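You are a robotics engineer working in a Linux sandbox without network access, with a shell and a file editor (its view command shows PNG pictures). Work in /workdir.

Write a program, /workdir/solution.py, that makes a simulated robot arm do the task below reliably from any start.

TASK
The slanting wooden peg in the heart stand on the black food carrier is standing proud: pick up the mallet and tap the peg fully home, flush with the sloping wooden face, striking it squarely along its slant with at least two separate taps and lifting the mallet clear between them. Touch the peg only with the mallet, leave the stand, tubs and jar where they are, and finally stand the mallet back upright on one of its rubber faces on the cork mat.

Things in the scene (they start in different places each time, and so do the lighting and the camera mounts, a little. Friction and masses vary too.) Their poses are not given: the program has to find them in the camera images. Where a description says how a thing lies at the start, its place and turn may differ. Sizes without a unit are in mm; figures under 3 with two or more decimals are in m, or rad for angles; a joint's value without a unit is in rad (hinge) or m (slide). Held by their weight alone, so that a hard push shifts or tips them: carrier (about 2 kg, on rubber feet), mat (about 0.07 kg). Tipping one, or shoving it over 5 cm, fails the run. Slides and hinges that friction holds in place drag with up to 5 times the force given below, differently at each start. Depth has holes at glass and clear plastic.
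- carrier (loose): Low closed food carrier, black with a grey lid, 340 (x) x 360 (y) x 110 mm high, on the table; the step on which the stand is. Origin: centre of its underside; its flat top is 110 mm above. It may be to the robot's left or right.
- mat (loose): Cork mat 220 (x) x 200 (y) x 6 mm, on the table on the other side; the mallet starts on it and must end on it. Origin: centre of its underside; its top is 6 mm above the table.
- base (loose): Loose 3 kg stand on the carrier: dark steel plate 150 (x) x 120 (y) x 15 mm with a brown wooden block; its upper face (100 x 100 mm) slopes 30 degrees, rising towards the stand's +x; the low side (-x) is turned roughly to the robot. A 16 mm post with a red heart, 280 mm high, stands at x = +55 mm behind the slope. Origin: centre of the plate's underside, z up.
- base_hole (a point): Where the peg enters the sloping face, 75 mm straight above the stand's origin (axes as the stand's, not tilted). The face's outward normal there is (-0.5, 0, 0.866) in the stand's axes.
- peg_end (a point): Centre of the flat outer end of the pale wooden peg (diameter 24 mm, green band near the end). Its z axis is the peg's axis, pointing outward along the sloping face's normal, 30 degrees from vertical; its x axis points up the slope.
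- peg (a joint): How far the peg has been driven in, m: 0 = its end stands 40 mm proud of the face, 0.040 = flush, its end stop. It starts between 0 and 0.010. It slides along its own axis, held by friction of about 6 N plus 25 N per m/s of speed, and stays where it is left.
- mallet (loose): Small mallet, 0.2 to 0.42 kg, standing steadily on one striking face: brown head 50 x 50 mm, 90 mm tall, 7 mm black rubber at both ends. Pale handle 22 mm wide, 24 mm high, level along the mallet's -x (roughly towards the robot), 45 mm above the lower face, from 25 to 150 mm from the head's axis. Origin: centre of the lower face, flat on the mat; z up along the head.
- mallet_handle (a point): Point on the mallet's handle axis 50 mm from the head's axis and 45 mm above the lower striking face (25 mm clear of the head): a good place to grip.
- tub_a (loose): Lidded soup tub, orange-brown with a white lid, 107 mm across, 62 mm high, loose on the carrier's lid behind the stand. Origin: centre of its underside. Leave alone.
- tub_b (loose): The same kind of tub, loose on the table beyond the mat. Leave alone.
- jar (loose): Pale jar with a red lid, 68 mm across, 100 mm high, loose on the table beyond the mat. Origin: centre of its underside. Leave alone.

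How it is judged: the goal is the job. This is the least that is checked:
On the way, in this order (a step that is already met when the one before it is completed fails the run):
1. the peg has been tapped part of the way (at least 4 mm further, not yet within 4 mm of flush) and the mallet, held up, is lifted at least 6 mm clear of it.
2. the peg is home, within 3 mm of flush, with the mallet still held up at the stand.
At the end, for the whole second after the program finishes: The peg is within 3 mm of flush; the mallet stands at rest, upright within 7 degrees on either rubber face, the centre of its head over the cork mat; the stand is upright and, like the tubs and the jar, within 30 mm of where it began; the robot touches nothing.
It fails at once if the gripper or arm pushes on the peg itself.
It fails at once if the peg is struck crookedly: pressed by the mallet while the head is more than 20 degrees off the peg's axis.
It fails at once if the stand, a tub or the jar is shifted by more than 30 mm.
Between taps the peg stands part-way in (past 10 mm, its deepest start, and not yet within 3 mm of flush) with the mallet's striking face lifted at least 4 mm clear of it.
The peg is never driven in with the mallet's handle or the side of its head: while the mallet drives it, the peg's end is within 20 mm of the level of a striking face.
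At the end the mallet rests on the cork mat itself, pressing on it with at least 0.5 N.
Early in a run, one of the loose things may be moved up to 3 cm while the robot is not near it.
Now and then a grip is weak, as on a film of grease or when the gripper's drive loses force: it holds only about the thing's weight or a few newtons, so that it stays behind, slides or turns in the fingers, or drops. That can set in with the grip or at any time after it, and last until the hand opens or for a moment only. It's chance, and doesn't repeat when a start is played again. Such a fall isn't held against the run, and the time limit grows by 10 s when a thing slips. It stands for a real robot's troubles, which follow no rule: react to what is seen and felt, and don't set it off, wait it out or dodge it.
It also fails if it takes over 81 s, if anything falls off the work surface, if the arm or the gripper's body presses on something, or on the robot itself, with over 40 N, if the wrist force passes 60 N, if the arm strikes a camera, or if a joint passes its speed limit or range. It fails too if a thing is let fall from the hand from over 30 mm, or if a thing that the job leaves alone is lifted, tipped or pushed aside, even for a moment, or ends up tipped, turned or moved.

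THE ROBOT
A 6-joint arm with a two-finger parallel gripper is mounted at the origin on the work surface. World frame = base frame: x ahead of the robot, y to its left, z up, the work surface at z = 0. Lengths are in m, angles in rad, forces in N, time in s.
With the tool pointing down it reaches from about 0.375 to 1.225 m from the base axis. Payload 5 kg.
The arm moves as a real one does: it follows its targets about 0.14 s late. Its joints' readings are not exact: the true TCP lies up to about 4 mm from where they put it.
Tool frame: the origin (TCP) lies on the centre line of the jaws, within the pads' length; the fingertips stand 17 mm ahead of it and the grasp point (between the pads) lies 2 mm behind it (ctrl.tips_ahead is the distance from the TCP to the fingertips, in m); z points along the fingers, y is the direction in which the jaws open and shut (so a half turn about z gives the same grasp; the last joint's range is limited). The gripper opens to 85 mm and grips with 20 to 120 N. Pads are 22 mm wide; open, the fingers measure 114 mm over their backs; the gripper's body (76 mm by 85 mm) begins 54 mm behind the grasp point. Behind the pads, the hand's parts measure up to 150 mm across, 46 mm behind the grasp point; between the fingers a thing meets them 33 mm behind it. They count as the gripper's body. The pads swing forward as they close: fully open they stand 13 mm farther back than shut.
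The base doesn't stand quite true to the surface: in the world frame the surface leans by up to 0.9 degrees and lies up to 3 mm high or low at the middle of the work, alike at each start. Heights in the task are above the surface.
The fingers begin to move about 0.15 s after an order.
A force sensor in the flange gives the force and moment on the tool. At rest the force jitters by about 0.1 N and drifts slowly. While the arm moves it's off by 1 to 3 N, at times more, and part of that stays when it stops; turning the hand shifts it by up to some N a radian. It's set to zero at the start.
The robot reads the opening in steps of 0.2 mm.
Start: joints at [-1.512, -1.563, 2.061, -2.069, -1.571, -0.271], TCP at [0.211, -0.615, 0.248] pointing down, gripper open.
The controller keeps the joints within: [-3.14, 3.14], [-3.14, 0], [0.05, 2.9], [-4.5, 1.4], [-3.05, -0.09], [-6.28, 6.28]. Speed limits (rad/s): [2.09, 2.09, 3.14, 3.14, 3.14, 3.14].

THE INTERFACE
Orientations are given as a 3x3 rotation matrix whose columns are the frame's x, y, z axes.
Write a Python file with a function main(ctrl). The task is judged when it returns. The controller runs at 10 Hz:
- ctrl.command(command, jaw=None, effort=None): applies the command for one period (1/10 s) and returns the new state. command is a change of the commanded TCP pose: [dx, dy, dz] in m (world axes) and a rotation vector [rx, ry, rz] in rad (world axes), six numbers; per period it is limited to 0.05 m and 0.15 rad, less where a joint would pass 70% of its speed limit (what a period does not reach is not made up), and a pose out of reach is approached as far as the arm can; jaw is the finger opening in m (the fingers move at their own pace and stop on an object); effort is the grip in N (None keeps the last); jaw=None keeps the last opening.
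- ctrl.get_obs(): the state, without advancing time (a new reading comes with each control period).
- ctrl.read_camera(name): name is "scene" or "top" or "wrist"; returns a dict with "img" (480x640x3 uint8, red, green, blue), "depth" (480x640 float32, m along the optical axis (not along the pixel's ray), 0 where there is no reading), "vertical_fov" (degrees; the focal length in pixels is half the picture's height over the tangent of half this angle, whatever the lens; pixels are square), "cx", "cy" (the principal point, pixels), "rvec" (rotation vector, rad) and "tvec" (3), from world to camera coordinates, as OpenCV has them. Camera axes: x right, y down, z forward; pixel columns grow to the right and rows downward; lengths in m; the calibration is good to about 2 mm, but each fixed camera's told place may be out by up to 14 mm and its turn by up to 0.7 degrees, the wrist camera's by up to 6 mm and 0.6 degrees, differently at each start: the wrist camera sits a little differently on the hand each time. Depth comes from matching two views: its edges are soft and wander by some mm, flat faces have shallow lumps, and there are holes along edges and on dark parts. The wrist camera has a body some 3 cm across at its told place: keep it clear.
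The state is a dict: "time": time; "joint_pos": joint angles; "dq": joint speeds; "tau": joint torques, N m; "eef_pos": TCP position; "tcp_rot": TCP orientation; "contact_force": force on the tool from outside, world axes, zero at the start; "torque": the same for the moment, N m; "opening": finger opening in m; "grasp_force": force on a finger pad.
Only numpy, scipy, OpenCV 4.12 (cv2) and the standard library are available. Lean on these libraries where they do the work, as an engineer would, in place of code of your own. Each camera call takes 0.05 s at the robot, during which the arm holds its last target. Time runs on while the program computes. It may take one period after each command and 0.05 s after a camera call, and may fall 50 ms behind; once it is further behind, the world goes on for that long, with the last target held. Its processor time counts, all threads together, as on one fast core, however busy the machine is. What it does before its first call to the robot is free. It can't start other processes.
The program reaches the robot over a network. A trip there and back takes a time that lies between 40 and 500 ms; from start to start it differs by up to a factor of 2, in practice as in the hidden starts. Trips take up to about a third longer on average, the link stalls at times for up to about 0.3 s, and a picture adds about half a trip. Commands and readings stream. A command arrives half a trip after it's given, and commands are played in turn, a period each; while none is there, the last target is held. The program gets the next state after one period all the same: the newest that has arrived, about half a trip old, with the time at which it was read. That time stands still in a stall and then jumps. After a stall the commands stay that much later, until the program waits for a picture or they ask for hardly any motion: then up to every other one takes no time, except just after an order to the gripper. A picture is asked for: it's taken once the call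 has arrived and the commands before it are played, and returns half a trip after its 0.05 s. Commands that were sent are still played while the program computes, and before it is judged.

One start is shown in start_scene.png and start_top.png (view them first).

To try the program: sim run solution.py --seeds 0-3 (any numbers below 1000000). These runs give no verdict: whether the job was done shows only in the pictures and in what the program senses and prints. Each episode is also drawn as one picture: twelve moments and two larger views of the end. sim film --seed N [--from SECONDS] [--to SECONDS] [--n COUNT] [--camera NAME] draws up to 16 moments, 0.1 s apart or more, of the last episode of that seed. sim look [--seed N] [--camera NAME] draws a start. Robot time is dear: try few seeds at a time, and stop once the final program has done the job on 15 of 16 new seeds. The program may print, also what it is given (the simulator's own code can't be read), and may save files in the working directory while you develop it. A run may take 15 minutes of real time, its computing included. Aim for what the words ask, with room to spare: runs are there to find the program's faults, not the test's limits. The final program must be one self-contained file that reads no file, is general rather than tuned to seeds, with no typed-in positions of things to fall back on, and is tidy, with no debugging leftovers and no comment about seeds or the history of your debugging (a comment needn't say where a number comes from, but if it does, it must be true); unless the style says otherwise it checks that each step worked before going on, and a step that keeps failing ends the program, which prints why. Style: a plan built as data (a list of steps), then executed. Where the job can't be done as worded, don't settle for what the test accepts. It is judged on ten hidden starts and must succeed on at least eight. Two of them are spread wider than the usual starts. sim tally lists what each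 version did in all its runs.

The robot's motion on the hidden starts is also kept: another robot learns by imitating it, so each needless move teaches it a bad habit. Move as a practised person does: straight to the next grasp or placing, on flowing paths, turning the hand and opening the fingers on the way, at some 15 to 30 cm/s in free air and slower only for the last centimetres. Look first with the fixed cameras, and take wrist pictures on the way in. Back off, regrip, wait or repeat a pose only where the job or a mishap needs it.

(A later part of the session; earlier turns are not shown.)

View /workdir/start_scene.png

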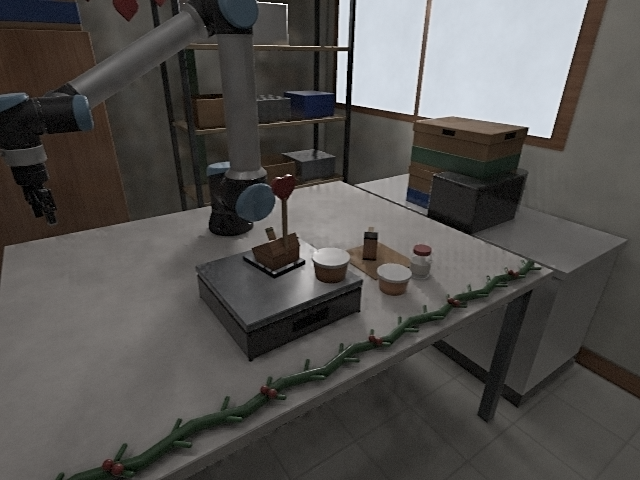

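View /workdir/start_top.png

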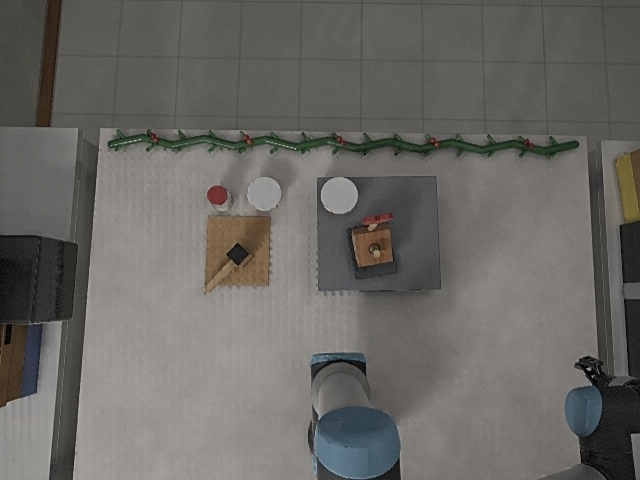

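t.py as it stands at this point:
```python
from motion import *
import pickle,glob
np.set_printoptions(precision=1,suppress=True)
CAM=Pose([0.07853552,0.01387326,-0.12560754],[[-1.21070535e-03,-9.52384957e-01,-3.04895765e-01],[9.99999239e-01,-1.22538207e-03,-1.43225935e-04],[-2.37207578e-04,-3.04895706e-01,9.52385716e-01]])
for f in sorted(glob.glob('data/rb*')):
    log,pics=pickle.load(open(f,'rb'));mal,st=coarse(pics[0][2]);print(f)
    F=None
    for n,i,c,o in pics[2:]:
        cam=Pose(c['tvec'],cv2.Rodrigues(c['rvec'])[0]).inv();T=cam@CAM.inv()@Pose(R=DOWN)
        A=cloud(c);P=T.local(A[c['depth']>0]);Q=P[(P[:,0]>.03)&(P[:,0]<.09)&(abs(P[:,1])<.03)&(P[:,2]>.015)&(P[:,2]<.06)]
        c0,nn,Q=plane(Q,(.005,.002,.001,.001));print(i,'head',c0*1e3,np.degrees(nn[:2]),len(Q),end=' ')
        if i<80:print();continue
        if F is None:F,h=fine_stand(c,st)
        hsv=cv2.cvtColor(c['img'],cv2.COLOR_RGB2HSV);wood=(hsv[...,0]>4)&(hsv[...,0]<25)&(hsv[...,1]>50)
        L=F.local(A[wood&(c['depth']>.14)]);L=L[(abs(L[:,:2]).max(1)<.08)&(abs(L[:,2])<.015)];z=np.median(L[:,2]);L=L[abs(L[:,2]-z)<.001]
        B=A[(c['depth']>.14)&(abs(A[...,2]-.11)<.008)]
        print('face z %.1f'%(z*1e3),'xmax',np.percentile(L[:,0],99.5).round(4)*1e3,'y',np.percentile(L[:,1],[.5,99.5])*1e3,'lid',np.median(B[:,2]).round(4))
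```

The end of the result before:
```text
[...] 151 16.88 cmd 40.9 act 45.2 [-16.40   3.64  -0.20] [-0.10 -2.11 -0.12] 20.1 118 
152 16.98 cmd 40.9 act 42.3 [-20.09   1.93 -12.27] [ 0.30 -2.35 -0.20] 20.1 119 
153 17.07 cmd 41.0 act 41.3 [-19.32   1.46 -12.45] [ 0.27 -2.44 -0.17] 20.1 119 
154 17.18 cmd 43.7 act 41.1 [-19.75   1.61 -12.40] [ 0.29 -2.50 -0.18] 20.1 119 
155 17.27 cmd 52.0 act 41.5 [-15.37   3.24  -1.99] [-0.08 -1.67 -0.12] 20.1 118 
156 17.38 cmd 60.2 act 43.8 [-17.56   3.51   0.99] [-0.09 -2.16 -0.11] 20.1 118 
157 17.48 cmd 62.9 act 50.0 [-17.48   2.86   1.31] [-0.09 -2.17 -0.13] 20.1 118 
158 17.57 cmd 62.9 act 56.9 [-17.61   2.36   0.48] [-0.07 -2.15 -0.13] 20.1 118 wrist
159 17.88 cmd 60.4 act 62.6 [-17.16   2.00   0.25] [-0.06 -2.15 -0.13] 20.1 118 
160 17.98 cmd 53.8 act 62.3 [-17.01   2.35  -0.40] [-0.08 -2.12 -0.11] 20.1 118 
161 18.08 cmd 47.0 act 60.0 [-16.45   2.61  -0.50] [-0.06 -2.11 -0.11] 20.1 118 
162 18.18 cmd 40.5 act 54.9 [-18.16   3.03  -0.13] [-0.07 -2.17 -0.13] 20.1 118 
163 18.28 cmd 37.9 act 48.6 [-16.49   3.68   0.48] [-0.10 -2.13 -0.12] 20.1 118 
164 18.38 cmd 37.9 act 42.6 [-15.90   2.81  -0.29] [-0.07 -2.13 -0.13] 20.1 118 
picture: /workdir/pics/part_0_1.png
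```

```bash
cd /workdir; cat > solution.py <<'E'
"""Tap the slanting peg home with the mallet, then stand the mallet back on the cork mat.

The top camera gives the layout; the wrist camera refines each thing on the way in and
measures how the mallet sits in the fingers. The job is a list of steps (see "The plan"):
a step that does not work raises a Setback, which names the steps that remedy it.

Frames (m, rad):
  mallet  centre of the head, z along the head, the handle along -x
  face    where the peg enters the sloping face, z out along the peg, x up the slope
"""
from collections import Counter
from itertools import product

import cv2
import numpy as np
from scipy import ndimage
from scipy.optimize import least_squares
from scipy.spatial.transform import Rotation

# The things.
HEAD = np.array([0.025, 0.025, 0.045])              # half sizes
HANDLE = np.array([0.0625, 0.011, 0.012])
HANDLE_CENTRE = np.array([-0.0875, 0.0, 0.0])
SLOPE = np.radians(30)
HOLE_HEIGHT = 0.075                                 # above the stand's origin
POST_X, POST_HEIGHT = 0.055, 0.280
CARRIER_HEIGHT, MAT_HEIGHT = 0.110, 0.006

# The robot.
PERIOD = 0.1
TIME_LIMIT = 81.0
WRIST_BEHIND_TCP, WRIST_OFFSET, WRIST_LINK = 0.273, 0.174, 0.120
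MIN_WRIST_RADIUS = 0.235                            # nearer the base axis the arm cramps
DOWN = np.diag([1.0, -1.0, -1.0])
UP = np.array([0.0, 0.0, 1.0])

# The way of working.
SPEED, CREEP_SPEED, TAP_SPEED = 0.28, 0.04, 0.15
GRIP_FORCE = 120.0
STANDOFF = 0.13                                     # from a grasp back to its picture
TAP_TARGETS = (0.021, 0.010, 0.0)                   # how proud each tap leaves the peg
TAP_STIFFNESS = 15e3                                # N/m, arm and grip together
FLUSH = 0.0015
MAX_TWIST = np.radians(12)                          # of the mallet in the fingers, to tap on
MAX_SETBACKS = 4                                    # for any one step


class Setback(Exception):
    """A step did not work; `remedy` is the key in REMEDIES of what to do about it."""

    def __init__(self, remedy, reason):
        super().__init__(reason)
        self.remedy = remedy


# ---------------------------------------------------------------- Geometry

class Pose:
    def __init__(self, p=(0, 0, 0), R=np.eye(3)):
        self.p, self.R = np.array(p, float), np.array(R, float)

    def __matmul__(self, other):
        return Pose(self.world(other.p), self.R @ other.R)

    def inv(self):
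        return Pose(-self.R.T @ self.p, self.R.T)

    def world(self, points):
        return np.asarray(points) @ self.R.T + self.p

    def local(self, points):
        return (np.asarray(points) - self.p) @ self.R

    def raised(self, height):
        return Pose(self.p + height * UP, self.R)

    def backed(self, distance):
        """This tool pose, drawn back along its fingers."""
        return self @ Pose([0, 0, -distance])

    def angle_to(self, other):
        return Rotation.from_matrix(self.R.T @ other.R).magnitude()

    @property
    def yaw(self):
        return np.arctan2(self.R[1, 0], self.R[0, 0])


def turn(axes, angles):
    return Rotation.from_euler(axes, angles).as_matrix()


def axes_from(z, towards_x):
    """Rotation matrix with the given z axis and its x axis nearest to `towards_x`."""
    y = np.cross(z, towards_x)
    y /= np.linalg.norm(y)
    return np.column_stack([np.cross(y, z), y, z])


def lattice(low, high, step):
    sides = [np.linspace(a, b, int(np.ceil((b - a) / step)) + 1) for a, b in zip(low, high)]
    return np.array(list(product(*sides)))


def box_distance(points, half):
    excess = np.abs(points) - half
    return np.linalg.norm(np.maximum(excess, 0), axis=-1) + np.minimum(excess.max(-1), 0)


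def mallet_distance(points):
    """Signed distance from the mallet's surface of points in its frame."""
    return np.minimum(box_distance(points, HEAD), box_distance(points - HANDLE_CENTRE, HANDLE))


def hand_points(opening):
    """Points filling the fingers, links, body and camera, in the tool frame."""
    gap = opening / 2
    side = np.vstack([lattice([-0.011, gap, -0.020], [0.011, gap + 0.015, 0.014], 0.017),
                      lattice([-0.019, gap, -0.056], [0.019, 0.070, -0.038], 0.02)])
    return np.vstack([side, side * [1, -1, 1],
                      lattice([-0.019, -0.01, -0.036], [0.019, 0.01, -0.036], 0.02),
                      lattice([-0.038, -0.043, -0.156], [0.038, 0.043, -0.056], 0.026),
                      lattice([0.058, -0.006, -0.146], [0.098, 0.034, -0.106], 0.02)])


def wrist_centre(p, R):
    return p - WRIST_BEHIND_TCP * R[..., 2]


def wrist_radius(p, R):
    return np.linalg.norm(wrist_centre(p, R)[..., :2], axis=-1)


def base_angle(p, R):
    """The first joint's angle for tool poses."""
    wrist = wrist_centre(p, R)
    sine = np.minimum(WRIST_OFFSET / wrist_radius(p, R), 1)
    return np.arctan2(wrist[..., 1], wrist[..., 0]) - np.arcsin(sine)


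def wrist_points(p, R):
    """Points around the undersides of the wrist's housings, for n tool poses: n x m x 3."""
    angle = base_angle(p, R)
    left = np.column_stack([-np.sin(angle), np.cos(angle), np.zeros(len(p))])
    back = np.cross(left, R[..., 2])
    wrist = wrist_centre(p, R)
    corner = wrist + WRIST_LINK * back / np.linalg.norm(back, axis=1, keepdims=True)
    centres = np.stack([(p + 3 * wrist) / 4, wrist, corner, corner - WRIST_OFFSET / 2 * left,
                        corner - WRIST_OFFSET * left], axis=1)
    shell = lattice([-0.045, -0.045, -0.055], [0.045, 0.045, -0.055], 0.045)
    return (centres[:, :, None] + shell).reshape(len(p), -1, 3)


class Grip:
    """A way to hold the mallet: the tool's pose in the mallet's frame."""

    def __init__(self, point, R, width, cost):
        self.tool, self.width, self.cost = Pose(point, R @ DOWN), width, cost
        self.opening = min(width + 0.033, 0.085)
        self.hand = hand_points(self.opening)


def righting_grips():
    """Grips that can stand a fallen mallet up again, when STRIKING_GRIP is out of reach."""
    grips = []
    for spin in (0, np.pi):
        for along, lean in product((0.06, 0.10, 0.132), (-0.6, -0.3, 0, 0.3, 0.6, 0.85)):
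            grips.append(Grip([-along, 0, 0], turn("YZ", [-lean, spin]), 2 * HANDLE[1], 1.0 + along))
        for lean in (0, 0.4, 0.8):
            grips.append(Grip([0.012 * np.sin(lean), 0, 0.027], turn("YZ", [lean, spin]), 2 * HEAD[1], 1.2))
        for lean in (-1.0, -0.8, -0.55, 0.55, 0.8, 1.0):
            grips.append(Grip([0, -0.015 * np.sin(lean), 0.036], turn("XZ", [lean, spin + np.pi / 2]),
                              2 * HEAD[0], 1.2))
    return [g for g in grips if mallet_distance(g.tool.world(g.hand)).min() > 0.002]


STRIKING_GRIP = Grip([-0.052, 0, -0.001], np.eye(3), 2 * HANDLE[1], 0.0)
GRIPS = [STRIKING_GRIP] + righting_grips()
MALLET_POINTS = np.vstack([lattice(-HEAD, HEAD, 0.05), HANDLE_CENTRE + lattice(-HANDLE, HANDLE, 0.032)])
HOLE_IN_STAND = Pose([0, 0, HOLE_HEIGHT], turn("y", -SLOPE))
POST_POINTS = HOLE_IN_STAND.local(lattice([POST_X - 0.012, -0.045, POST_HEIGHT],
                                          [POST_X + 0.012, 0.045, POST_HEIGHT], 0.004))


class HeightMap:
    """The height of what stands on the table, grown sideways by `margin`."""
    CELL, CORNER, SHAPE = 0.005, np.array([0.0, -0.9]), (240, 360)

    def __init__(self, points, margin):
        heights = np.zeros(self.SHAPE, np.float32)
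        np.maximum.at(heights, self.cells(points), points[:, 2].astype(np.float32))
        size = 2 * round(margin / self.CELL) + 1
        self.heights = cv2.dilate(heights, cv2.getStructuringElement(cv2.MORPH_ELLIPSE, (size, size)))

    def cells(self, points):
        index = ((points[..., :2] - self.CORNER) / self.CELL).astype(int)
        return tuple(np.clip(index[..., i], 0, self.SHAPE[i] - 1) for i in (0, 1))

    def clash(self, p, R, body, headroom):
        """For n tool poses, how deep the body points, the wrist or the arm's reach run foul."""
        points = np.concatenate([p[:, None] + body @ R.transpose(0, 2, 1), wrist_points(p, R)], axis=1)
        depth = (self.heights[self.cells(points)] + headroom - points[..., 2]).max(1)
        return np.maximum(depth, 0) + np.maximum(MIN_WRIST_RADIUS + 0.03 - wrist_radius(p, R), 0)


# ---------------------------------------------------------------- Seeing

class View:
    """A picture as world points, with masks of sound depth and of wood and cork colour."""

    def __init__(self, shot, stride):
        self.camera = Pose(shot["tvec"], cv2.Rodrigues(np.asarray(shot["rvec"], float))[0]).inv()
        rows, columns = shot["depth"].shape
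        focal = rows / 2 / np.tan(np.radians(shot["vertical_fov"]) / 2)
        v, u = np.mgrid[:rows:stride, :columns:stride]
        depth = np.ascontiguousarray(shot["depth"][::stride, ::stride])
        rays = np.dstack([(u - shot["cx"]) / focal, (v - shot["cy"]) / focal, np.ones(u.shape)])
        self.points = self.camera.world(rays * depth[..., None])
        square = np.ones((3, 3), np.uint8)
        step = cv2.dilate(depth, square) - cv2.erode(np.where(depth > 0, depth, np.float32(9)), square)
        self.valid = (depth > 0) & (step < 0.04 * depth)
        colour = cv2.blur(shot["img"], (3, 3))[::stride, ::stride].astype(int)
        red, green, blue = colour.transpose(2, 0, 1)
        self.wood = (red - blue > np.maximum(0.2 * red, 10)) & (red > green) & (green - blue > 0.15 * (red - blue))


def thin(points, count):
    return points[::max(1, len(points) // count)]


def fit_plane(points, normal, spread, tolerance):
    """The best supported plane within `spread` of `normal`: (normal, points on it), or None."""
    if len(points) < 100:
        return None
    sample = thin(points, 800)
    a, b, c = sample[np.random.default_rng(0).integers(len(sample), size=(3, 200))]
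    normals = np.cross(b - a, c - a)
    normals /= np.linalg.norm(normals, axis=1, keepdims=True) + 1e-12
    support = (np.abs(sample @ normals.T - (a * normals).sum(1)) < tolerance).sum(0)
    support[np.abs(normals @ normal) < np.cos(spread)] = 0
    if support.max() < 50:
        return None
    centre, found = a[support.argmax()], normals[support.argmax()]
    for _ in range(3):
        inliers = points[np.abs((points - centre) @ found) < tolerance]
        centre, found = inliers.mean(0), np.linalg.eigh(np.cov(inliers.T))[1][:, 0]
    return found * np.sign(found @ normal), inliers


def bounding_rectangle(points):
    """Centre, sides and turn (within 45 degrees of x) of the rectangle around the points' xy."""
    centre, sides, angle = cv2.minAreaRect(points[:, :2].astype(np.float32))
    return np.array(centre), np.array(sides), np.radians((angle + 45) % 90 - 45)


def largest_patch(mask, what):
    labels, count = ndimage.label(mask, np.ones((3, 3)))
    if count == 0:
        raise Setback("survey", f"cannot see {what}")
    return labels == 1 + np.bincount(labels.ravel())[1:].argmax()


def read_layout(view, hand):
    """Rough poses of the mat, mallet and face, and the obstacles' points, from the top camera."""
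    x, y, z = view.points.transpose(2, 0, 1)
    bench = (view.valid & (np.hypot(x, y) > 0.22) & (x > 0.15) & (x < 1.0) & (np.abs(y) < 0.72)
             & (np.hypot(x - hand[0], y - hand[1]) > 0.15))
    table = fit_plane(thin(view.points[bench & (np.abs(z) < 0.05)], 6000), UP, 0.1, 0.006)
    if table is None:
        raise Setback("survey", "cannot see the table")
    height = (view.points - table[1].mean(0)) @ table[0]
    points, wood = np.dstack([x, y, height]), bench & view.wood

    flat = wood & (np.abs(height) < 0.02)
    cork = flat & largest_patch(ndimage.binary_dilation(wood & (height < 0.08), iterations=2), "the mat")
    centre, sides, angle = bounding_rectangle(points[ndimage.binary_opening(cork, iterations=2)])
    mat = Pose([*centre, MAT_HEIGHT], turn("z", angle))

    over_mat = np.abs(mat.local(points)[..., :2]).max(-1) < sides.max() / 2
    head = points[largest_patch(bench & over_mat & (np.abs(height - 0.095) < 0.015), "the mallet")].mean(0)
    reach = np.hypot(x - head[0], y - head[1])
    handle = largest_patch(wood & (np.abs(height - 0.058) < 0.02) & (np.abs(reach - 0.1) < 0.06), "the handle")
    mallet = Pose([*head[:2], MAT_HEIGHT + HEAD[2]], axes_from(UP, head - points[handle].mean(0)))

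    hole_height = CARRIER_HEIGHT + HOLE_HEIGHT
    block = points[largest_patch(wood & (np.abs(height - hole_height) < 0.035), "the stand")]
    slope = fit_plane(block, UP, SLOPE + 0.2, 0.005)
    if slope is None:
        raise Setback("survey", "cannot see the stand's sloping face")
    face = Pose([*slope[1].mean(0)[:2], CARRIER_HEIGHT], axes_from(UP, -slope[0])) @ HOLE_IN_STAND

    standing = bench & (height > 0.03) & (height < 0.25) & (mallet_distance(mallet.local(points)) > 0.025)
    return mat, mallet, face, points[ndimage.binary_opening(standing)]


def fit_mallet(points, start):
    """Fit the mallet's shape to points: (pose, share of them explained, or 0 if implausible)."""
    def moved(change):
        return start @ Pose(change[:3], Rotation.from_rotvec(10 * change[3:]).as_matrix())

    def misfit(change):
        return mallet_distance(moved(change).local(sample))

    sample, change = thin(points, 300), np.zeros(6)
    for loss, scale in (("soft_l1", 0.004), ("cauchy", 0.001)):
        change = least_squares(misfit, change, loss=loss, f_scale=scale, x_scale=0.01,
                               max_nfev=20, ftol=1e-3).x
    local = moved(change).local(points)
    on = np.abs(mallet_distance(local)) < 0.002
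    whole = (on & (local[:, 0] > -0.026)).sum() > 50 and (on & (local[:, 0] < -0.05)).sum() > 20
    return moved(change), on.mean() * whole


def mallet_guesses(points):
    """Starting poses for fitting the mallet to a cluster, however it lies."""
    centre = points.mean(0)
    long = np.linalg.eigh(np.cov(points.T))[1][:, 2]
    level = np.cross(np.cross(UP, long), UP)
    for x in (level, -level, long, -long):
        x = x / np.linalg.norm(x)
        R = axes_from(np.cross(x, np.cross(UP, x)) / np.linalg.norm(np.cross(UP, x)), x)
        along = (points - centre) @ x
        head = points[along > along.max() - 0.05].mean(0)
        yield Pose(head - 0.035 * R[:, 2], R)
        yield Pose(head - 0.018 * R[:, 2], R @ turn("x", np.pi / 2))
    foot = points[points[:, 2] < points[:, 2].min() + 0.05].mean(0)
    for yaw in np.arange(4) * np.pi / 4:
        yield Pose(foot - 0.012 * UP, turn("ZY", [yaw, np.pi / 2]))


def on_stand(points, face):
    """Mask of the points that belong to the stand's block, peg and post."""
    a = face.local(points)
    b = HOLE_IN_STAND.world(a)
    block = (a[..., 2] < 0.004) & (np.abs(b[..., 0] - 0.012) < 0.062) & (np.abs(b[..., 1]) < 0.057)
    peg = (np.hypot(a[..., 0], a[..., 1]) < 0.017) & (np.abs(a[..., 2] - 0.02) < 0.023)
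    post = (np.abs(b[..., 0] - POST_X) < 0.02) & (np.abs(b[..., 1]) < np.where(b[..., 2] > 0.18, 0.06, 0.02))
    return (block & (b[..., 2] > 0)) | peg | post


def find_mallet(view, face, expected):
    """The pose of the loose mallet in a wrist view, or None; `expected` is tried first."""
    raised = view.scene & (view.points[..., 2] > 0.022)
    mask = raised & view.wood
    labels, _ = ndimage.label(raised & ~view.wood)
    for label in np.flatnonzero(np.bincount(labels.ravel())[1:] > 40) + 1:
        patch = labels == label
        if bounding_rectangle(view.points[patch])[1].max() < 0.065:     # a rubber face
            mask |= patch
    points = view.points[mask]
    points = points[~on_stand(points, face)]
    if len(points) < 100:
        return None
    points = points[np.unique(np.floor(points / 0.004) @ [1e6, 1e3, 1], return_index=True)[1]]

    cells = tuple(((points[:, :2] - points[:, :2].min(0)) / 0.008).astype(int).T)
    grid = np.zeros(np.max(cells, axis=1) + 1, bool)
    grid[cells] = True
    labels = ndimage.label(ndimage.binary_dilation(grid))[0][cells]
    clusters = [points[labels == label] for label in np.flatnonzero(np.bincount(labels) > 100)]
    clusters.sort(key=lambda c: np.linalg.norm(c.mean(0) - expected.p))

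    best, best_share = None, 0.6
    for cluster in clusters[:3]:
        for guess in (expected, *mallet_guesses(cluster)):
            pose, share = fit_mallet(cluster, guess)
            if share > best_share:
                best, best_share = pose, share
            if best_share > 0.9:
                return best
    return best


def find_mat(view, expected):
    """The centre of the mat's top in a wrist view, or None if too little of it shows."""
    local = expected.local(view.points)
    cork = view.scene & view.wood & (np.abs(local[..., 2]) < 0.014) & (np.abs(local[..., :2]).max(-1) < 0.17)
    top = fit_plane(thin(view.points[ndimage.binary_opening(cork, iterations=2)], 4000), UP, 0.1, 0.002)
    if top is None:
        return None
    normal, points = top
    centre, sides, _ = bounding_rectangle(points)
    if sides.min() < 0.15:
        return None
    middle = points.mean(0)
    return Pose([*centre, middle[2] - (centre - middle[:2]) @ normal[:2] / normal[2]], expected.R)


def find_face(view, expected):
    """The sloping face in a wrist view, centred on what shows of it, or None."""
    points = view.points[view.scene & view.wood]
    near = (np.linalg.norm(points[:, :2] - expected.p[:2], axis=1) < 0.12) & (np.abs(points[:, 2] - expected.p[2]) < 0.035)
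    plane = fit_plane(points[near], expected.R[:, 2], 0.3, 0.0012)
    if plane is None or abs(np.arccos(plane[0][2]) - SLOPE) > 0.07:
        return None
    face = Pose(plane[1].mean(0), axes_from(plane[0], UP))
    middle = np.percentile(face.local(plane[1])[:, :2], [2, 98], axis=0).mean(0)
    return face @ Pose([*middle, 0])


def find_peg(view, face, expected):
    """The face's frame moved onto the peg's axis and how proud the peg stands, or None.

    A peg that is nearly home has no outline in depth: it is then measured at `expected`.
    """
    local = face.local(view.points[view.scene])
    proud = local[(np.hypot(local[:, 0], local[:, 1]) < 0.04) & (np.abs(local[:, 2] - 0.025) < 0.02)]
    if len(proud) > 100:
        end = proud[np.abs(proud[:, 2] - np.percentile(proud[:, 2], 75)) < 0.002]
        centre, diameter = cv2.minEnclosingCircle(end[:, :2].astype(np.float32))
        sides = bounding_rectangle(end)[1]
        if sides.min() > 0.016 and sides.max() < 0.03:
            return face @ Pose([*centre, 0]), np.median(end[:, 2])
    if expected is None:
        return None
    centre = face.local(expected)[:2]
    end = local[(np.linalg.norm(local[:, :2] - centre, axis=1) < 0.007) & (np.abs(local[:, 2]) < 0.045)]
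    return (face @ Pose([*centre, 0]), np.median(end[:, 2])) if len(end) > 25 else None


def find_held_mallet(view):
    """The mallet's pose in the tool frame, from its upper rubber face, or None."""
    points = view.tool.local(view.points[view.valid & ~view.wood])
    x, y, z = points.T
    beside_hand = (x > np.where(z < -0.05, 0.042, 0.023)) & (np.abs(y) < 0.04)
    near = np.linalg.norm(points, axis=1) < np.where(z < 0.04, 0.15, 0.11)
    plane = fit_plane(points[beside_hand & near], turn("y", -0.45) @ -UP, 0.85, 0.001)
    if plane is None:
        return None
    top = Pose(plane[1].mean(0), axes_from(plane[0], np.cross(DOWN[1], plane[0])))
    low, high = np.percentile(top.local(plane[1])[:, :2], [1, 99], axis=0)
    if np.any(np.abs(high - low - 0.046) > 0.012):
        return None
    return top @ Pose([high[0] + 0.001 - HEAD[0], (low[1] + high[1]) / 2, -HEAD[2]])


# ---------------------------------------------------------------- Moving

def rounded_path(keys, count):
    """Positions and orientations along tool poses, with the corners between them rounded."""
    angles = Rotation.from_matrix([key.R @ DOWN for key in keys]).as_euler("ZYX")
    corners = np.column_stack([[key.p for key in keys], angles, np.arange(len(keys))])
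    t = np.linspace(0, 1, 30)[:, None]
    knots = [corners[:1]]
    for i in range(1, len(keys) - 1):
        before, corner, after = corners[i - 1:i + 2]
        start = corner + (before - corner) * (0.5 if i > 1 else 0.7)
        end = corner + (after - corner) * (0.5 if i < len(keys) - 2 else 0.7)
        knots.append((1 - t) ** 2 * start + 2 * t * (1 - t) * corner + t ** 2 * end)
    knots = np.vstack(knots + [corners[-1:]])
    along = np.linspace(0, len(keys) - 1, count)
    path = np.column_stack([np.interp(along, knots[:, 6], knots[:, i]) for i in range(6)])
    return path[:, :3], turn("ZYX", path[:, 3:]) @ DOWN


def timed_path(keys, speed, acceleration, creep):
    """One pose per period along the rounded path, slow for the last `creep` metres."""
    p, R = rounded_path(keys, 200 * len(keys))
    rotations = Rotation.from_matrix(R)
    steps = 1e-9 + np.max([np.linalg.norm(np.diff(p, axis=0), axis=1),      # turns count as travel too
                           0.25 * (rotations[1:] * rotations[:-1].inv()).magnitude(),
                           0.27 * np.abs(np.diff(base_angle(p, R)))], axis=0)
    done = np.r_[0, np.cumsum(steps)]
    left = done[-1] - done
    pace = np.minimum(speed, np.sqrt(2 * acceleration * np.minimum(done, left)))
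    if creep:
        pace = np.minimum(pace, np.sqrt(CREEP_SPEED ** 2 + 2 * acceleration * np.maximum(left - creep, 0)))
    times = np.r_[0, np.cumsum(2 * steps / (pace[1:] + pace[:-1]))]
    ticks = np.linspace(0, times[-1], int(np.ceil(times[-1] / PERIOD)) + 1)[1:]
    return [Pose(p[i], R[i]) for i in np.rint(np.interp(ticks, times, np.arange(len(p)))).astype(int)]


class Arm:
    """Streams poses to the robot and watches the fingers while they hold something."""

    def __init__(self, ctrl):
        self.ctrl = ctrl
        self.readings = [ctrl.get_obs()]
        self.pose = self.measured()
        self.mount = self.pose.inv() @ View(ctrl.read_camera("wrist"), 8).camera
        self.holding = False

    @property
    def state(self):
        return self.readings[-1]

    def measured(self):
        return Pose(self.state["eef_pos"], self.state["tcp_rot"])

    def step(self, pose, jaw=None):
        spin = Rotation.from_matrix(pose.R @ self.pose.R.T).as_rotvec()
        self.readings.append(self.ctrl.command(np.r_[pose.p - self.pose.p, spin], jaw, GRIP_FORCE))
        self.pose = pose
        if self.holding and self.state["opening"] < 0.008:
            self.holding = False
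            raise Setback("search", "the mallet slipped out of the fingers")

    def dwell(self, periods, jaw=None, until=lambda state: False):
        for _ in range(periods):
            self.step(self.pose, jaw)
            if until(self.state):
                return True
        return False

    def move(self, keys, jaw=None, speed=SPEED, acceleration=0.7, creep=0.0, max_force=None):
        """Follow the key poses; False if a rise in force over `max_force` ended the move early."""
        first = len(self.readings) - 1
        for pose in timed_path([self.pose, *keys], speed, acceleration, creep):
            self.step(pose, jaw)
            earlier = self.readings[max(first, len(self.readings) - 6)]
            if max_force and np.linalg.norm(self.state["contact_force"] - earlier["contact_force"]) > max_force:
                self.move([self.measured()], acceleration=3.0)
                return False
        return True

    def look(self):
        """A wrist view, with the tool's pose when it was taken and the hand masked out of `scene`."""
        view = View(self.ctrl.read_camera("wrist"), 2)
        view.tool = view.camera @ self.mount.inv()
        local = view.tool.local(view.points)
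        hand = (local[..., 2] < 0.028) & (np.abs(local[..., 0]) < 0.11) & (np.abs(local[..., 1]) < 0.09)
        view.scene = view.valid & ~hand
        return view


# ---------------------------------------------------------------- The steps

class Job:
    def __init__(self, ctrl):
        self.arm = Arm(ctrl)
        self.mat = self.mallet = self.face = None       # poses in the world
        self.obstacles = None                           # points, from the top camera
        self.view = None                                # the latest view of the loose mallet
        self.grip = STRIKING_GRIP
        self.held = None                                # the mallet's pose in the tool frame
        self.proud = None                               # of the peg, once it has been seen
        self.peg_home = False
        self.tap_force = self.face_shift = 0.0          # at the latest tap
        self.twists = 0                                 # taps that shifted the present grip

    # Shared by the steps.

    def body(self):
        """Points of the hand and of what it holds, in the tool frame."""
        if not self.arm.holding:
            return self.grip.hand
        return np.vstack([self.grip.hand, self.held.world(MALLET_POINTS)])

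    def height_map(self):
        return HeightMap(np.vstack([self.obstacles, self.face.world(POST_POINTS)]), 0.035)

    def travel(self, arrival, departure=(), jaw=None):
        """Go through the arrival poses by the shortest arc that clears everything."""
        start = [self.arm.pose, *departure]
        heights, body = self.height_map(), self.body()
        ends = start[-1], arrival[0]
        line = ends[1].p - ends[0].p
        nearest = np.clip((self.face.p - ends[0].p) @ line / (line @ line + 1e-9), 0.3, 0.7)
        p, R = (samples[round(10 * nearest)] for samples in rounded_path(ends, 11))
        options = [[]] + [[Pose(p + [out, 0, up], R)]
                          for out, up in product((0, -0.08, 0.06), (0.04, 0.09, 0.16, 0.26))]

        def cost(via):
            p, R = rounded_path(start + via + arrival, 30)
            steps = np.linalg.norm(np.diff(p, axis=0), axis=1)
            return steps @ (1 + 100 * heights.clash(p[1:], R[1:], body, 0.04))

        self.arm.move([*departure, *min(options, key=cost), *arrival], jaw)

    def choose_grip(self):
        """Pick the best grip that is clear in the latest view; turns the mallet's frame to suit."""
        points = self.view.points[self.view.scene]
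        points = points[mallet_distance(self.mallet.local(points)) > 0.008]
        heights = HeightMap(np.vstack([points, self.face.world(POST_POINTS)]), 0.005)
        options = []
        for mallet, grip in product((self.mallet, self.mallet @ Pose(R=turn("x", np.pi))), GRIPS):
            tool = mallet @ grip.tool
            tilt = np.arccos(np.clip(-tool.R[2, 2], -1, 1))
            if tilt < 1.0:
                way = [tool.backed(d) for d in (0, 0.04, 0.08, STANDOFF)]
                clash = heights.clash(np.array([w.p for w in way]), np.array([w.R for w in way]), grip.hand, 0).max()
                cost = grip.cost + 0.5 * tilt + 0.15 * abs(tool.yaw) + 200 * clash - 0.2 * (grip is self.grip)
                options.append((cost, clash, mallet, grip))
        _, clash, mallet, grip = min(options, key=lambda option: option[0])
        if clash > 0.012:
            raise Setback("search", "there is no room to grip the mallet")
        self.mallet, self.grip = mallet, grip

    def see_mallet(self):
        self.view = self.arm.look()
        found = find_mallet(self.view, self.face, self.mallet)
        if found is None:
            raise Setback("search", "the mallet is not where it was expected")
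        self.mallet = found

    def see_held_mallet(self, view):
        """Measure the mallet in the fingers before tapping; returns how far its head moved."""
        before, held = self.held, find_held_mallet(view)
        if held is None:
            raise Setback("regrip", "cannot see the mallet's head in the hand")
        self.held = held
        twist = held.angle_to(STRIKING_GRIP.tool.inv())
        astray = np.linalg.norm(held.inv().p - STRIKING_GRIP.tool.p)
        if twist > MAX_TWIST or astray > 0.018:
            raise Setback("regrip", f"the mallet has turned {np.degrees(twist):.0f} degrees "
                                    f"and slid {1000 * astray:.0f} mm in the fingers")
        if self.arm.state["grasp_force"] < GRIP_FORCE / 3:
            raise Setback("regrip", "the grip has gone weak")
        return np.linalg.norm(held.p - before.p)

    def see_peg(self, view):
        face = find_face(view, self.face)
        if face is None:
            raise Setback("aim", "cannot see the sloping face")
        peg = find_peg(view, face, None if self.proud is None else self.face.p)
        if peg is None:
            if self.proud is None:
                self.face = face
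            raise Setback("aim", "cannot see the peg")
        self.face, self.proud = peg

    def track_face(self, view):
        """Follow the stand as it creeps back over the lid; returns how far the face has sunk."""
        local = self.face.local(view.points[view.scene & view.wood])
        radius = np.hypot(local[:, 0], local[:, 1])
        local = local[(radius > 0.02) & (np.abs(local[:, :2]).max(1) < 0.045) & (np.abs(local[:, 2]) < 0.012)]
        if len(local) < 100:
            raise Setback("aim", "lost sight of the sloping face")
        sunk = -np.median(local[:, 2])
        self.face = self.face @ Pose([sunk / np.tan(SLOPE), 0, -sunk])
        return sunk

    def over_peg(self, height):
        """The tool pose that holds the striking face square to the peg, `height` above the face."""
        def tool(spin, height):
            return self.face @ Pose([0, 0, height + HEAD[2]], turn("z", spin)) @ self.held.inv()

        def cramped(spin):
            pose = tool(spin, 0.06)
            return max(MIN_WRIST_RADIUS - wrist_radius(pose.p, pose.R), 0)

        return tool(min((0, 0.5, -0.5, 1.0, -1.0), key=cramped), height)

    def beside_peg(self):
        """A pose on the mat's side of the stand from which the camera sees past the mallet's head."""
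        aside = 0.09 if self.face.local(self.mat.p)[1] > 0 else -0.125
        stand = self.face @ HOLE_IN_STAND.inv()
        return stand @ Pose([-0.065, aside, 0.20], turn("y", -0.22)) @ STRIKING_GRIP.tool

    def on_mat(self):
        """The tool pose that stands the held mallet on the middle of the mat, turned to keep clear."""
        yaws = np.linspace(-np.pi, np.pi, 36, endpoint=False)
        tools = [self.mat @ Pose([0, 0, HEAD[2]], turn("z", yaw)) @ self.held.inv() for yaw in yaws]
        clash = self.height_map().clash(np.array([t.p for t in tools]), np.array([t.R for t in tools]), self.body(), 0)
        swing = np.abs([t.yaw - self.arm.pose.yaw for t in tools])
        return tools[np.argmin(30 * clash + 0.3 * swing + 0.4 * np.maximum(np.abs(yaws) - 0.35, 0))]

    # The steps themselves.

    def survey(self):
        view = View(self.arm.ctrl.read_camera("top"), 1)
        self.mat, self.mallet, self.face, self.obstacles = read_layout(view, self.arm.pose.p)

    def reach_for_mallet(self):
        standoff = (self.mallet @ self.grip.tool).backed(STANDOFF)
        self.travel([standoff], jaw=self.grip.opening)
        self.see_mallet()
        self.mat = find_mat(self.view, self.mat) or self.mat

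    def grip_mallet(self):
        arm = self.arm
        self.choose_grip()
        tool = self.mallet @ self.grip.tool
        way = [tool.backed(0.07), tool]
        if arm.pose.angle_to(tool) > 0.5:
            way.insert(0, tool.backed(STANDOFF + 0.04))
        if not arm.move(way, self.grip.opening, creep=0.008, max_force=15):
            arm.move([tool.backed(STANDOFF)])
            raise Setback("fetch", "the hand met something on its way to the mallet")
        firm = arm.dwell(16, jaw=0.0, until=lambda state: state["grasp_force"] > GRIP_FORCE / 2)
        if not firm or abs(arm.state["opening"] - self.grip.width) > 0.007:
            self.let_go()
            raise Setback("fetch", "the fingers did not close firmly on the mallet")
        arm.holding, self.held, self.twists = True, self.grip.tool.inv(), 0

    def carry_to_stand(self):
        if self.grip is not STRIKING_GRIP:
            raise Setback("regrip", "the mallet must be stood up before it can be gripped to strike")
        low = self.arm.pose.p[2] < self.face.p[2] + 0.05
        self.travel([self.beside_peg()], [self.arm.pose.raised(0.08)] if low else [])
        view = self.arm.look()
        self.see_held_mallet(view)
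        self.see_peg(view)

    def take_aim(self):
        self.arm.move([self.over_peg(self.proud + 0.04), self.over_peg(self.proud + 0.02)])
        view = self.arm.look()
        self.see_held_mallet(view)
        self.track_face(view)

    def tap(self, target):
        """One stroke along the peg's axis that leaves it `target` proud, and the lift after it."""
        arm, last = self.arm, target == 0
        if not last and self.proud < target + 0.005:
            return
        follow_through = self.tap_force / TAP_STIFFNESS + self.face_shift + (0.001 if last else 0)
        first = len(arm.readings) - 1
        arm.move([self.over_peg(target - min(follow_through, 0.006))], speed=TAP_SPEED, acceleration=1.0)
        arm.dwell(2 if last else 1)
        lift = self.over_peg(self.proud + 0.01)
        if last:
            arm.move([self.over_peg(self.proud + 0.05), self.beside_peg()])
        else:
            arm.move([lift], acceleration=1.0)
        view = arm.look()
        arm.readings.append(arm.ctrl.get_obs())
        push = [state["contact_force"] @ self.face.R[:, 2] for state in arm.readings[first:]]
        self.tap_force = max(push) - push[0]
        if last:
            self.check_peg(view)
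            return
        if self.see_held_mallet(view) > 0.003:
            self.twists += 1
            raise Setback("regrip" if self.twists > 1 else "aim", "the mallet gave way in the fingers")
        self.face_shift = np.clip(self.track_face(view), 0, 0.003)
        if self.tap_force < 3:
            raise Setback("aim", "the tap met no resistance")
        self.proud = target + self.face_shift
        print(f"tapped with {self.tap_force:.0f} N to about {1000 * self.proud:.0f} mm proud")

    def check_peg(self, view):
        self.see_peg(view)
        print(f"tapped with {self.tap_force:.0f} N; the peg is seen {1000 * self.proud:.1f} mm proud")
        self.peg_home = self.proud < FLUSH
        if not self.peg_home:
            self.twists += self.see_held_mallet(view) > 0.003
            raise Setback("regrip" if self.twists > 1 else "tap", "the peg is not yet home")
        self.held = find_held_mallet(view) or self.held

    def carry_to_mat(self):
        hover = self.on_mat().raised(0.06)
        loose = self.grip is not STRIKING_GRIP or self.arm.pose.p[2] < self.face.p[2] + 0.05
        self.travel([hover.raised(0.05), hover], [self.arm.pose.raised(0.08)] if loose else [])
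        if self.grip is STRIKING_GRIP:
            self.held = find_held_mallet(self.arm.look()) or self.held

    def set_down(self):
        arm, tool = self.arm, self.on_mat()
        way = [tool.raised(0.04), tool] if arm.pose.angle_to(tool) > 0.05 else [tool]
        arm.move(way, creep=0.012, max_force=12)
        self.mallet = arm.pose @ self.held
        self.let_go()

    def let_go(self):
        arm = self.arm
        arm.holding = False
        arm.dwell(12, self.grip.opening, until=lambda state: state["opening"] > self.grip.width + 0.008)
        arm.move([arm.pose.backed(STANDOFF)])

    def check_mallet(self):
        self.see_mallet()
        self.mat = find_mat(self.view, self.mat) or self.mat
        tilt = np.degrees(np.arccos(min(abs(self.mallet.R[2, 2]), 1)))
        offset = self.mat.local(self.mallet.p) - HEAD[2] * UP
        report = f"the mallet leans {tilt:.1f} degrees, {1000 * np.linalg.norm(offset):.0f} mm from the mat's middle"
        if tilt > 4 or np.abs(offset[:2]).max() > 0.075 or abs(offset[2]) > 0.012:
            self.choose_grip()
            raise Setback("fetch", report)
        print(report)

    def search(self):
        """Look down from above the heart, first where the mallet was last known to be."""
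        arm = self.arm
        if self.held is not None:
            self.mallet = arm.measured() @ self.held
        self.held = None
        for spot in (self.mallet.p, self.mat.p, self.face.p):
            lookout = Pose([max(spot[0] - 0.04, 0.4), spot[1], CARRIER_HEIGHT + POST_HEIGHT + 0.05], DOWN)
            self.travel([lookout], [arm.pose.backed(0.05)] if arm.pose.p[2] < 0.3 else [], jaw=0.085)
            self.view = arm.look()
            self.face = self.face if self.proud is not None else find_face(self.view, self.face) or self.face
            found = find_mallet(self.view, self.face, self.mallet)
            if found is not None:
                self.mallet = found
                self.choose_grip()
                return
        raise Setback("search", "cannot find the mallet")


# ---------------------------------------------------------------- The plan

FETCH = [(Job.reach_for_mallet,), (Job.grip_mallet,)]
TAP = [(Job.take_aim,)] + [(Job.tap, target) for target in TAP_TARGETS]
DRIVE = [(Job.carry_to_stand,)] + TAP
RETURN = [(Job.carry_to_mat,), (Job.set_down,), (Job.check_mallet,)]
PLAN = [(Job.survey,)] + FETCH + DRIVE + RETURN

# What is left to do after each kind of setback; DRIVE is dropped once the peg is home.
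REMEDIES = {
    "survey": PLAN,
    "search": [(Job.search,)] + FETCH + DRIVE + RETURN,
    "fetch": FETCH + DRIVE + RETURN,
    "regrip": RETURN + [(Job.grip_mallet,)] + DRIVE + RETURN,
    "aim": DRIVE + RETURN,
    "tap": TAP + RETURN,
}


def main(ctrl):
    job, steps, setbacks = Job(ctrl), list(PLAN), Counter()
    while steps:
        action, *arguments = steps.pop(0)
        try:
            action(job, *arguments)
        except Setback as setback:
            name, time = action.__name__, job.arm.state["time"]
            print(f"{time:.1f} s, {name}: {setback}")
            setbacks[name] += 1
            if setbacks[name] >= MAX_SETBACKS:
                print(f"Stopped: {name} keeps failing.")
                return
            steps = [step for step in REMEDIES[setback.remedy] if not (job.peg_home and step in DRIVE)]
    print(f"Done after {job.arm.state['time']:.1f} s: the peg is home and the mallet stands on the mat.")
E
cat > t.py <<'E'
from solution import *
import pickle,glob,time
np.set_printoptions(precision=3,suppress=True)
print(len(GRIPS),len(STRIKING_GRIP.hand),mallet_distance(STRIKING_GRIP.tool.world(STRIKING_GRIP.hand)).min())
for g in GRIPS: print(g.tool.p,g.tool.R[:,2],g.tool.R[:,0])
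for f in sorted(glob.glob('data/g*')):
    d=pickle.load(open(f,'rb'));t=time.time();mat,m,face,ob=read_layout(View(d['top'],1),d['obs']['eef_pos'])
    print(f,mat.p,round(mat.yaw,2),m.p,round(m.yaw,2),face.p,round(face.yaw,2),len(ob),ob.min(0),time.time()-t)
mount=Pose(d['obs']['eef_pos'],d['obs']['tcp_rot']).inv()@View(d['wrist'],8).camera
pickle.dump((mount.p,mount.R),open('mount.pkl','wb'))
class C:
    def read_camera(s,n):return s.c
def look(c):
    a=Arm.__new__(Arm);a.ctrl=C();a.ctrl.c=c;a.mount=mount;return a.look()
for f in sorted(glob.glob('data/rb*')):
    log,pics=pickle.load(open(f,'rb'));mat,m,face,ob=read_layout(View(pics[0][2],1),pics[0][3]['eef_pos'])
    t=time.time();v=look(pics[1][2]);t1=time.time();M=find_mallet(v,face,m);t2=time.time();mm=find_mat(v,mat);print(f,M.p,M.R[:,2],M.yaw,mm.p,t1-t,t2-t1,time.time()-t2)
    v=look(pics[3][2]);F=find_face(v,face);F,h=find_peg(v,F,None);print(F.p,F.R[:,2],h)
    for n,i,c,o in pics[2:]:
        v=look(c);h=find_held_mallet(v);print(i,h.inv().p*1e3,np.degrees(h.angle_to(STRIKING_GRIP.tool.inv())))
    F2=find_face(v,F);print(find_peg(v,F2,F.p)[1])
E
python3 t.py
```

```text
44 217 0.008
[-0.052  0.    -0.001] [ 0.  0. -1.] [1. 0. 0.]
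[-0.06  0.    0.  ] [ 0.  0. -1.] [1. 0. 0.]
[-0.06  0.    0.  ] [ 0.296  0.    -0.955] [0.955 0.    0.296]
[-0.06  0.    0.  ] [ 0.565  0.    -0.825] [0.825 0.    0.565]
[-0.1  0.   0. ] [-0.296  0.    -0.955] [ 0.955  0.    -0.296]
[-0.1  0.   0. ] [ 0.  0. -1.] [1. 0. 0.]
[-0.1  0.   0. ] [ 0.296  0.    -0.955] [0.955 0.    0.296]
[-0.1  0.   0. ] [ 0.565  0.    -0.825] [0.825 0.    0.565]
[-0.132  0.     0.   ] [-0.296  0.    -0.955] [ 0.955  0.    -0.296]
[-0.132  0.     0.   ] [ 0.  0. -1.] [1. 0. 0.]
[-0.132  0.     0.   ] [ 0.296  0.    -0.955] [0.955 0.    0.296]
[-0.132  0.     0.   ] [ 0.565  0.    -0.825] [0.825 0.    0.565]
[-0.132  0.     0.   ] [ 0.751  0.    -0.66 ] [0.66  0.    0.751]
[0.    0.    0.027] [ 0.  0. -1.] [1. 0. 0.]
[0.005 0.    0.027] [-0.389  0.    -0.921] [ 0.921  0.    -0.389]
[0.009 0.    0.027] [-0.717  0.    -0.697] [ 0.697  0.    -0.717]
[0.    0.013 0.036] [ 0.    -0.841 -0.54 ] [ 0.     0.54  -0.841]
[0.    0.011 0.036] [ 0.    -0.717 -0.697] [ 0.     0.697 -0.717]
[0.    0.008 0.036] [ 0.    -0.523 -0.853] [ 0.     0.853 -0.523]
[ 0.    -0.008  0.036] [ 0.     0.523 -0.853] [0.    0.853 0.523]
[ 0.    -0.011  0.036] [-0.     0.717 -0.697] [0.    0.697 0.717]
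[ 0.    -0.013  0.036] [ 0.     0.841 -0.54 ] [0.    0.54  0.841]
[-0.06  0.    0.  ] [ 0.  0. -1.] [-1.  0.  0.]
[-0.06  0.    0.  ] [ 0.296  0.    -0.955] [-0.955  0.    -0.296]
[-0.06  0.    0.  ] [ 0.565 -0.    -0.825] [-0.825  0.    -0.565]
[-0.1  0.   0. ] [-0.296  0.    -0.955] [-0.955  0.     0.296]
[-0.1  0.   0. ] [ 0.  0. -1.] [-1.  0.  0.]
[-0.1  0.   0. ] [ 0.296  0.    -0.955] [-0.955  0.    -0.296]
[-0.1  0.   0. ] [ 0.565 -0.    -0.825] [-0.825  0.    -0.565]
[-0.132  0.     0.   ] [-0.565  0.    -0.825] [-0.825  0.     0.565]
[-0.132  0.     0.   ] [-0.296  0.    -0.955] [-0.955  0.     0.296]
[-0.132  0.     0.   ] [ 0.  0. -1.] [-1.  0.  0.]
[-0.132  0.     0.   ] [ 0.296  0.    -0.955] [-0.955  0.    -0.296]
[-0.132  0.     0.   ] [ 0.565 -0.    -0.825] [-0.825  0.    -0.565]
[-0.132  0.     0.   ] [ 0.751  0.    -0.66 ] [-0.66   0.    -0.751]
[0.    0.    0.027] [ 0.  0. -1.] [-1.  0.  0.]
[0.005 0.    0.027] [-0.389  0.    -0.921] [-0.921  0.     0.389]
[0.009 0.    0.027] [-0.717  0.    -0.697] [-0.697  0.     0.717]
[0.    0.013 0.036] [ 0.    -0.841 -0.54 ] [-0.    -0.54   0.841]
[0.    0.011 0.036] [ 0.    -0.717 -0.697] [-0.    -0.697  0.717]
[0.    0.008 0.036] [ 0.    -0.523 -0.853] [-0.    -0.853  0.523]
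[ 0.    -0.008  0.036] [ 0.     0.523 -0.853] [-0.    -0.853 -0.523]
[ 0.    -0.011  0.036] [-0.     0.717 -0.697] [-0.    -0.697 -0.717]
[ 0.    -0.013  0.036] [ 0.     0.841 -0.54 ] [-0.    -0.54  -0.841]
data/g0_30299.pkl [ 0.613 -0.122  0.006] -0.08 [ 0.681 -0.122  0.051] 0.12 [0.61  0.176 0.185] 0.22 14500 [ 0.225 -0.604  0.03 ] 0.3210759162902832
data/g1_43027.pkl [0.565 0.299 0.006] -0.05 [0.608 0.292 0.051] -0.61 [ 0.503 -0.264  0.185] 0.48 14549 [ 0.222 -0.508  0.03 ] 0.23341631889343262
data/g2_44633.pkl [ 0.492 -0.139  0.006] 0.03 [ 0.503 -0.172  0.051] -0.48 [0.491 0.232 0.185] 0.43 14685 [ 0.221 -0.513  0.03 ] 0.24243521690368652
data/g3_75465.pkl [0.572 0.346 0.006] -0.01 [0.618 0.372 0.051] 0.07 [ 0.536 -0.403  0.185] 0.02 14555 [ 0.199 -0.524  0.03 ] 0.20661449432373047
data/g4_56549.pkl [ 0.539 -0.3    0.006] -0.06 [ 0.589 -0.259  0.051] 0.17 [0.589 0.082 0.185] -0.6 13566 [ 0.211 -0.447  0.03 ] 0.2459254264831543
data/g5_50712.pkl [0.573 0.231 0.006] -0.1 [0.625 0.292 0.051] 0.01 [ 0.507 -0.231  0.185] -0.07 14410 [ 0.21  -0.611  0.03 ] 0.22600483894348145
data/rb_30299.pkl [ 0.668 -0.129  0.051] [-0.007  0.006  1.   ] 0.05958899551971411 [ 0.598 -0.125  0.006] 0.008195161819458008 0.030020713806152344 0.013047933578491211
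[0.588 0.175 0.183] [-0.493 -0.098  0.864] 0.0391036474055734
71 [-50.063   0.899  -1.35 ] 0.7861864047147984
93 [-49.884   0.822  -1.356] 0.5727111866197959
102 [-49.907   0.802  -1.316] 0.5337241316645005
116 [-49.881   0.897  -1.396] 0.614409438212573
130 [-49.9     0.858  -1.351] 0.5561989129887857
143 [-49.937   0.856  -1.322] 0.6051408657042159
156 [-49.891   0.859  -1.367] 0.5415668466352326
169 [-49.9     0.9    -1.377] 0.5859320686009902
178 [-49.875   0.908  -1.365] 0.5808786542442488
0.0005672994317566277
data/rb_44633.pkl [ 0.494 -0.174  0.053] [-0.009  0.002  1.   ] -0.45891663885299716 [ 0.48  -0.141  0.009] 0.008943319320678711 0.022084712982177734 0.012000799179077148
[0.473 0.228 0.186] [-0.443 -0.234  0.866] 0.03320149167981515
73 [-50.924   1.7    -1.081] 0.7048084765946384
96 [-50.721   1.673  -1.08 ] 0.5314866075549157
105 [-50.723   1.708  -1.068] 0.5380152141576637
119 [-50.715   1.726  -1.088] 0.5031611249419489
133 [-50.78    1.682  -1.034] 0.5964422591621372
146 [-50.699   1.728  -1.137] 0.4711031192002779
159 [-50.798   1.719  -1.008] 0.5741772019342445
172 [-50.701   1.793  -1.111] 0.5101338358078349
182 [-50.772   1.755  -1.041] 0.5288876497165924
0.0005195576870428099
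data/rb_75465.pkl [0.623 0.36  0.051] [-0.008 -0.001  1.   ] 0.09277163944015739 [0.577 0.33  0.006] 0.009034872055053711 0.019095659255981445 0.011654376983642578
[ 0.541 -0.42   0.187] [-0.499 -0.046  0.865] 0.030115323247085803
71 [-50.412  -1.899  -1.063] 0.42765494069512955
108 [-49.47   -3.881   2.892] 8.2732567102347
118 [-49.464  -3.774   2.932] 8.243063079710263
131 [-49.451  -3.768   2.887] 8.278615612327219
145 [-49.499  -3.825   2.927] 8.223295482493059
158 [-49.88   -3.856   2.606] 5.03487550517903
171 [-50.001  -3.831   2.487] 3.4155935271030113
184 [-50.021  -3.878   2.528] 3.3844051030914613
195 [-50.062  -3.87    2.53 ] 3.3425278918047088
0.0004421102944690777
```

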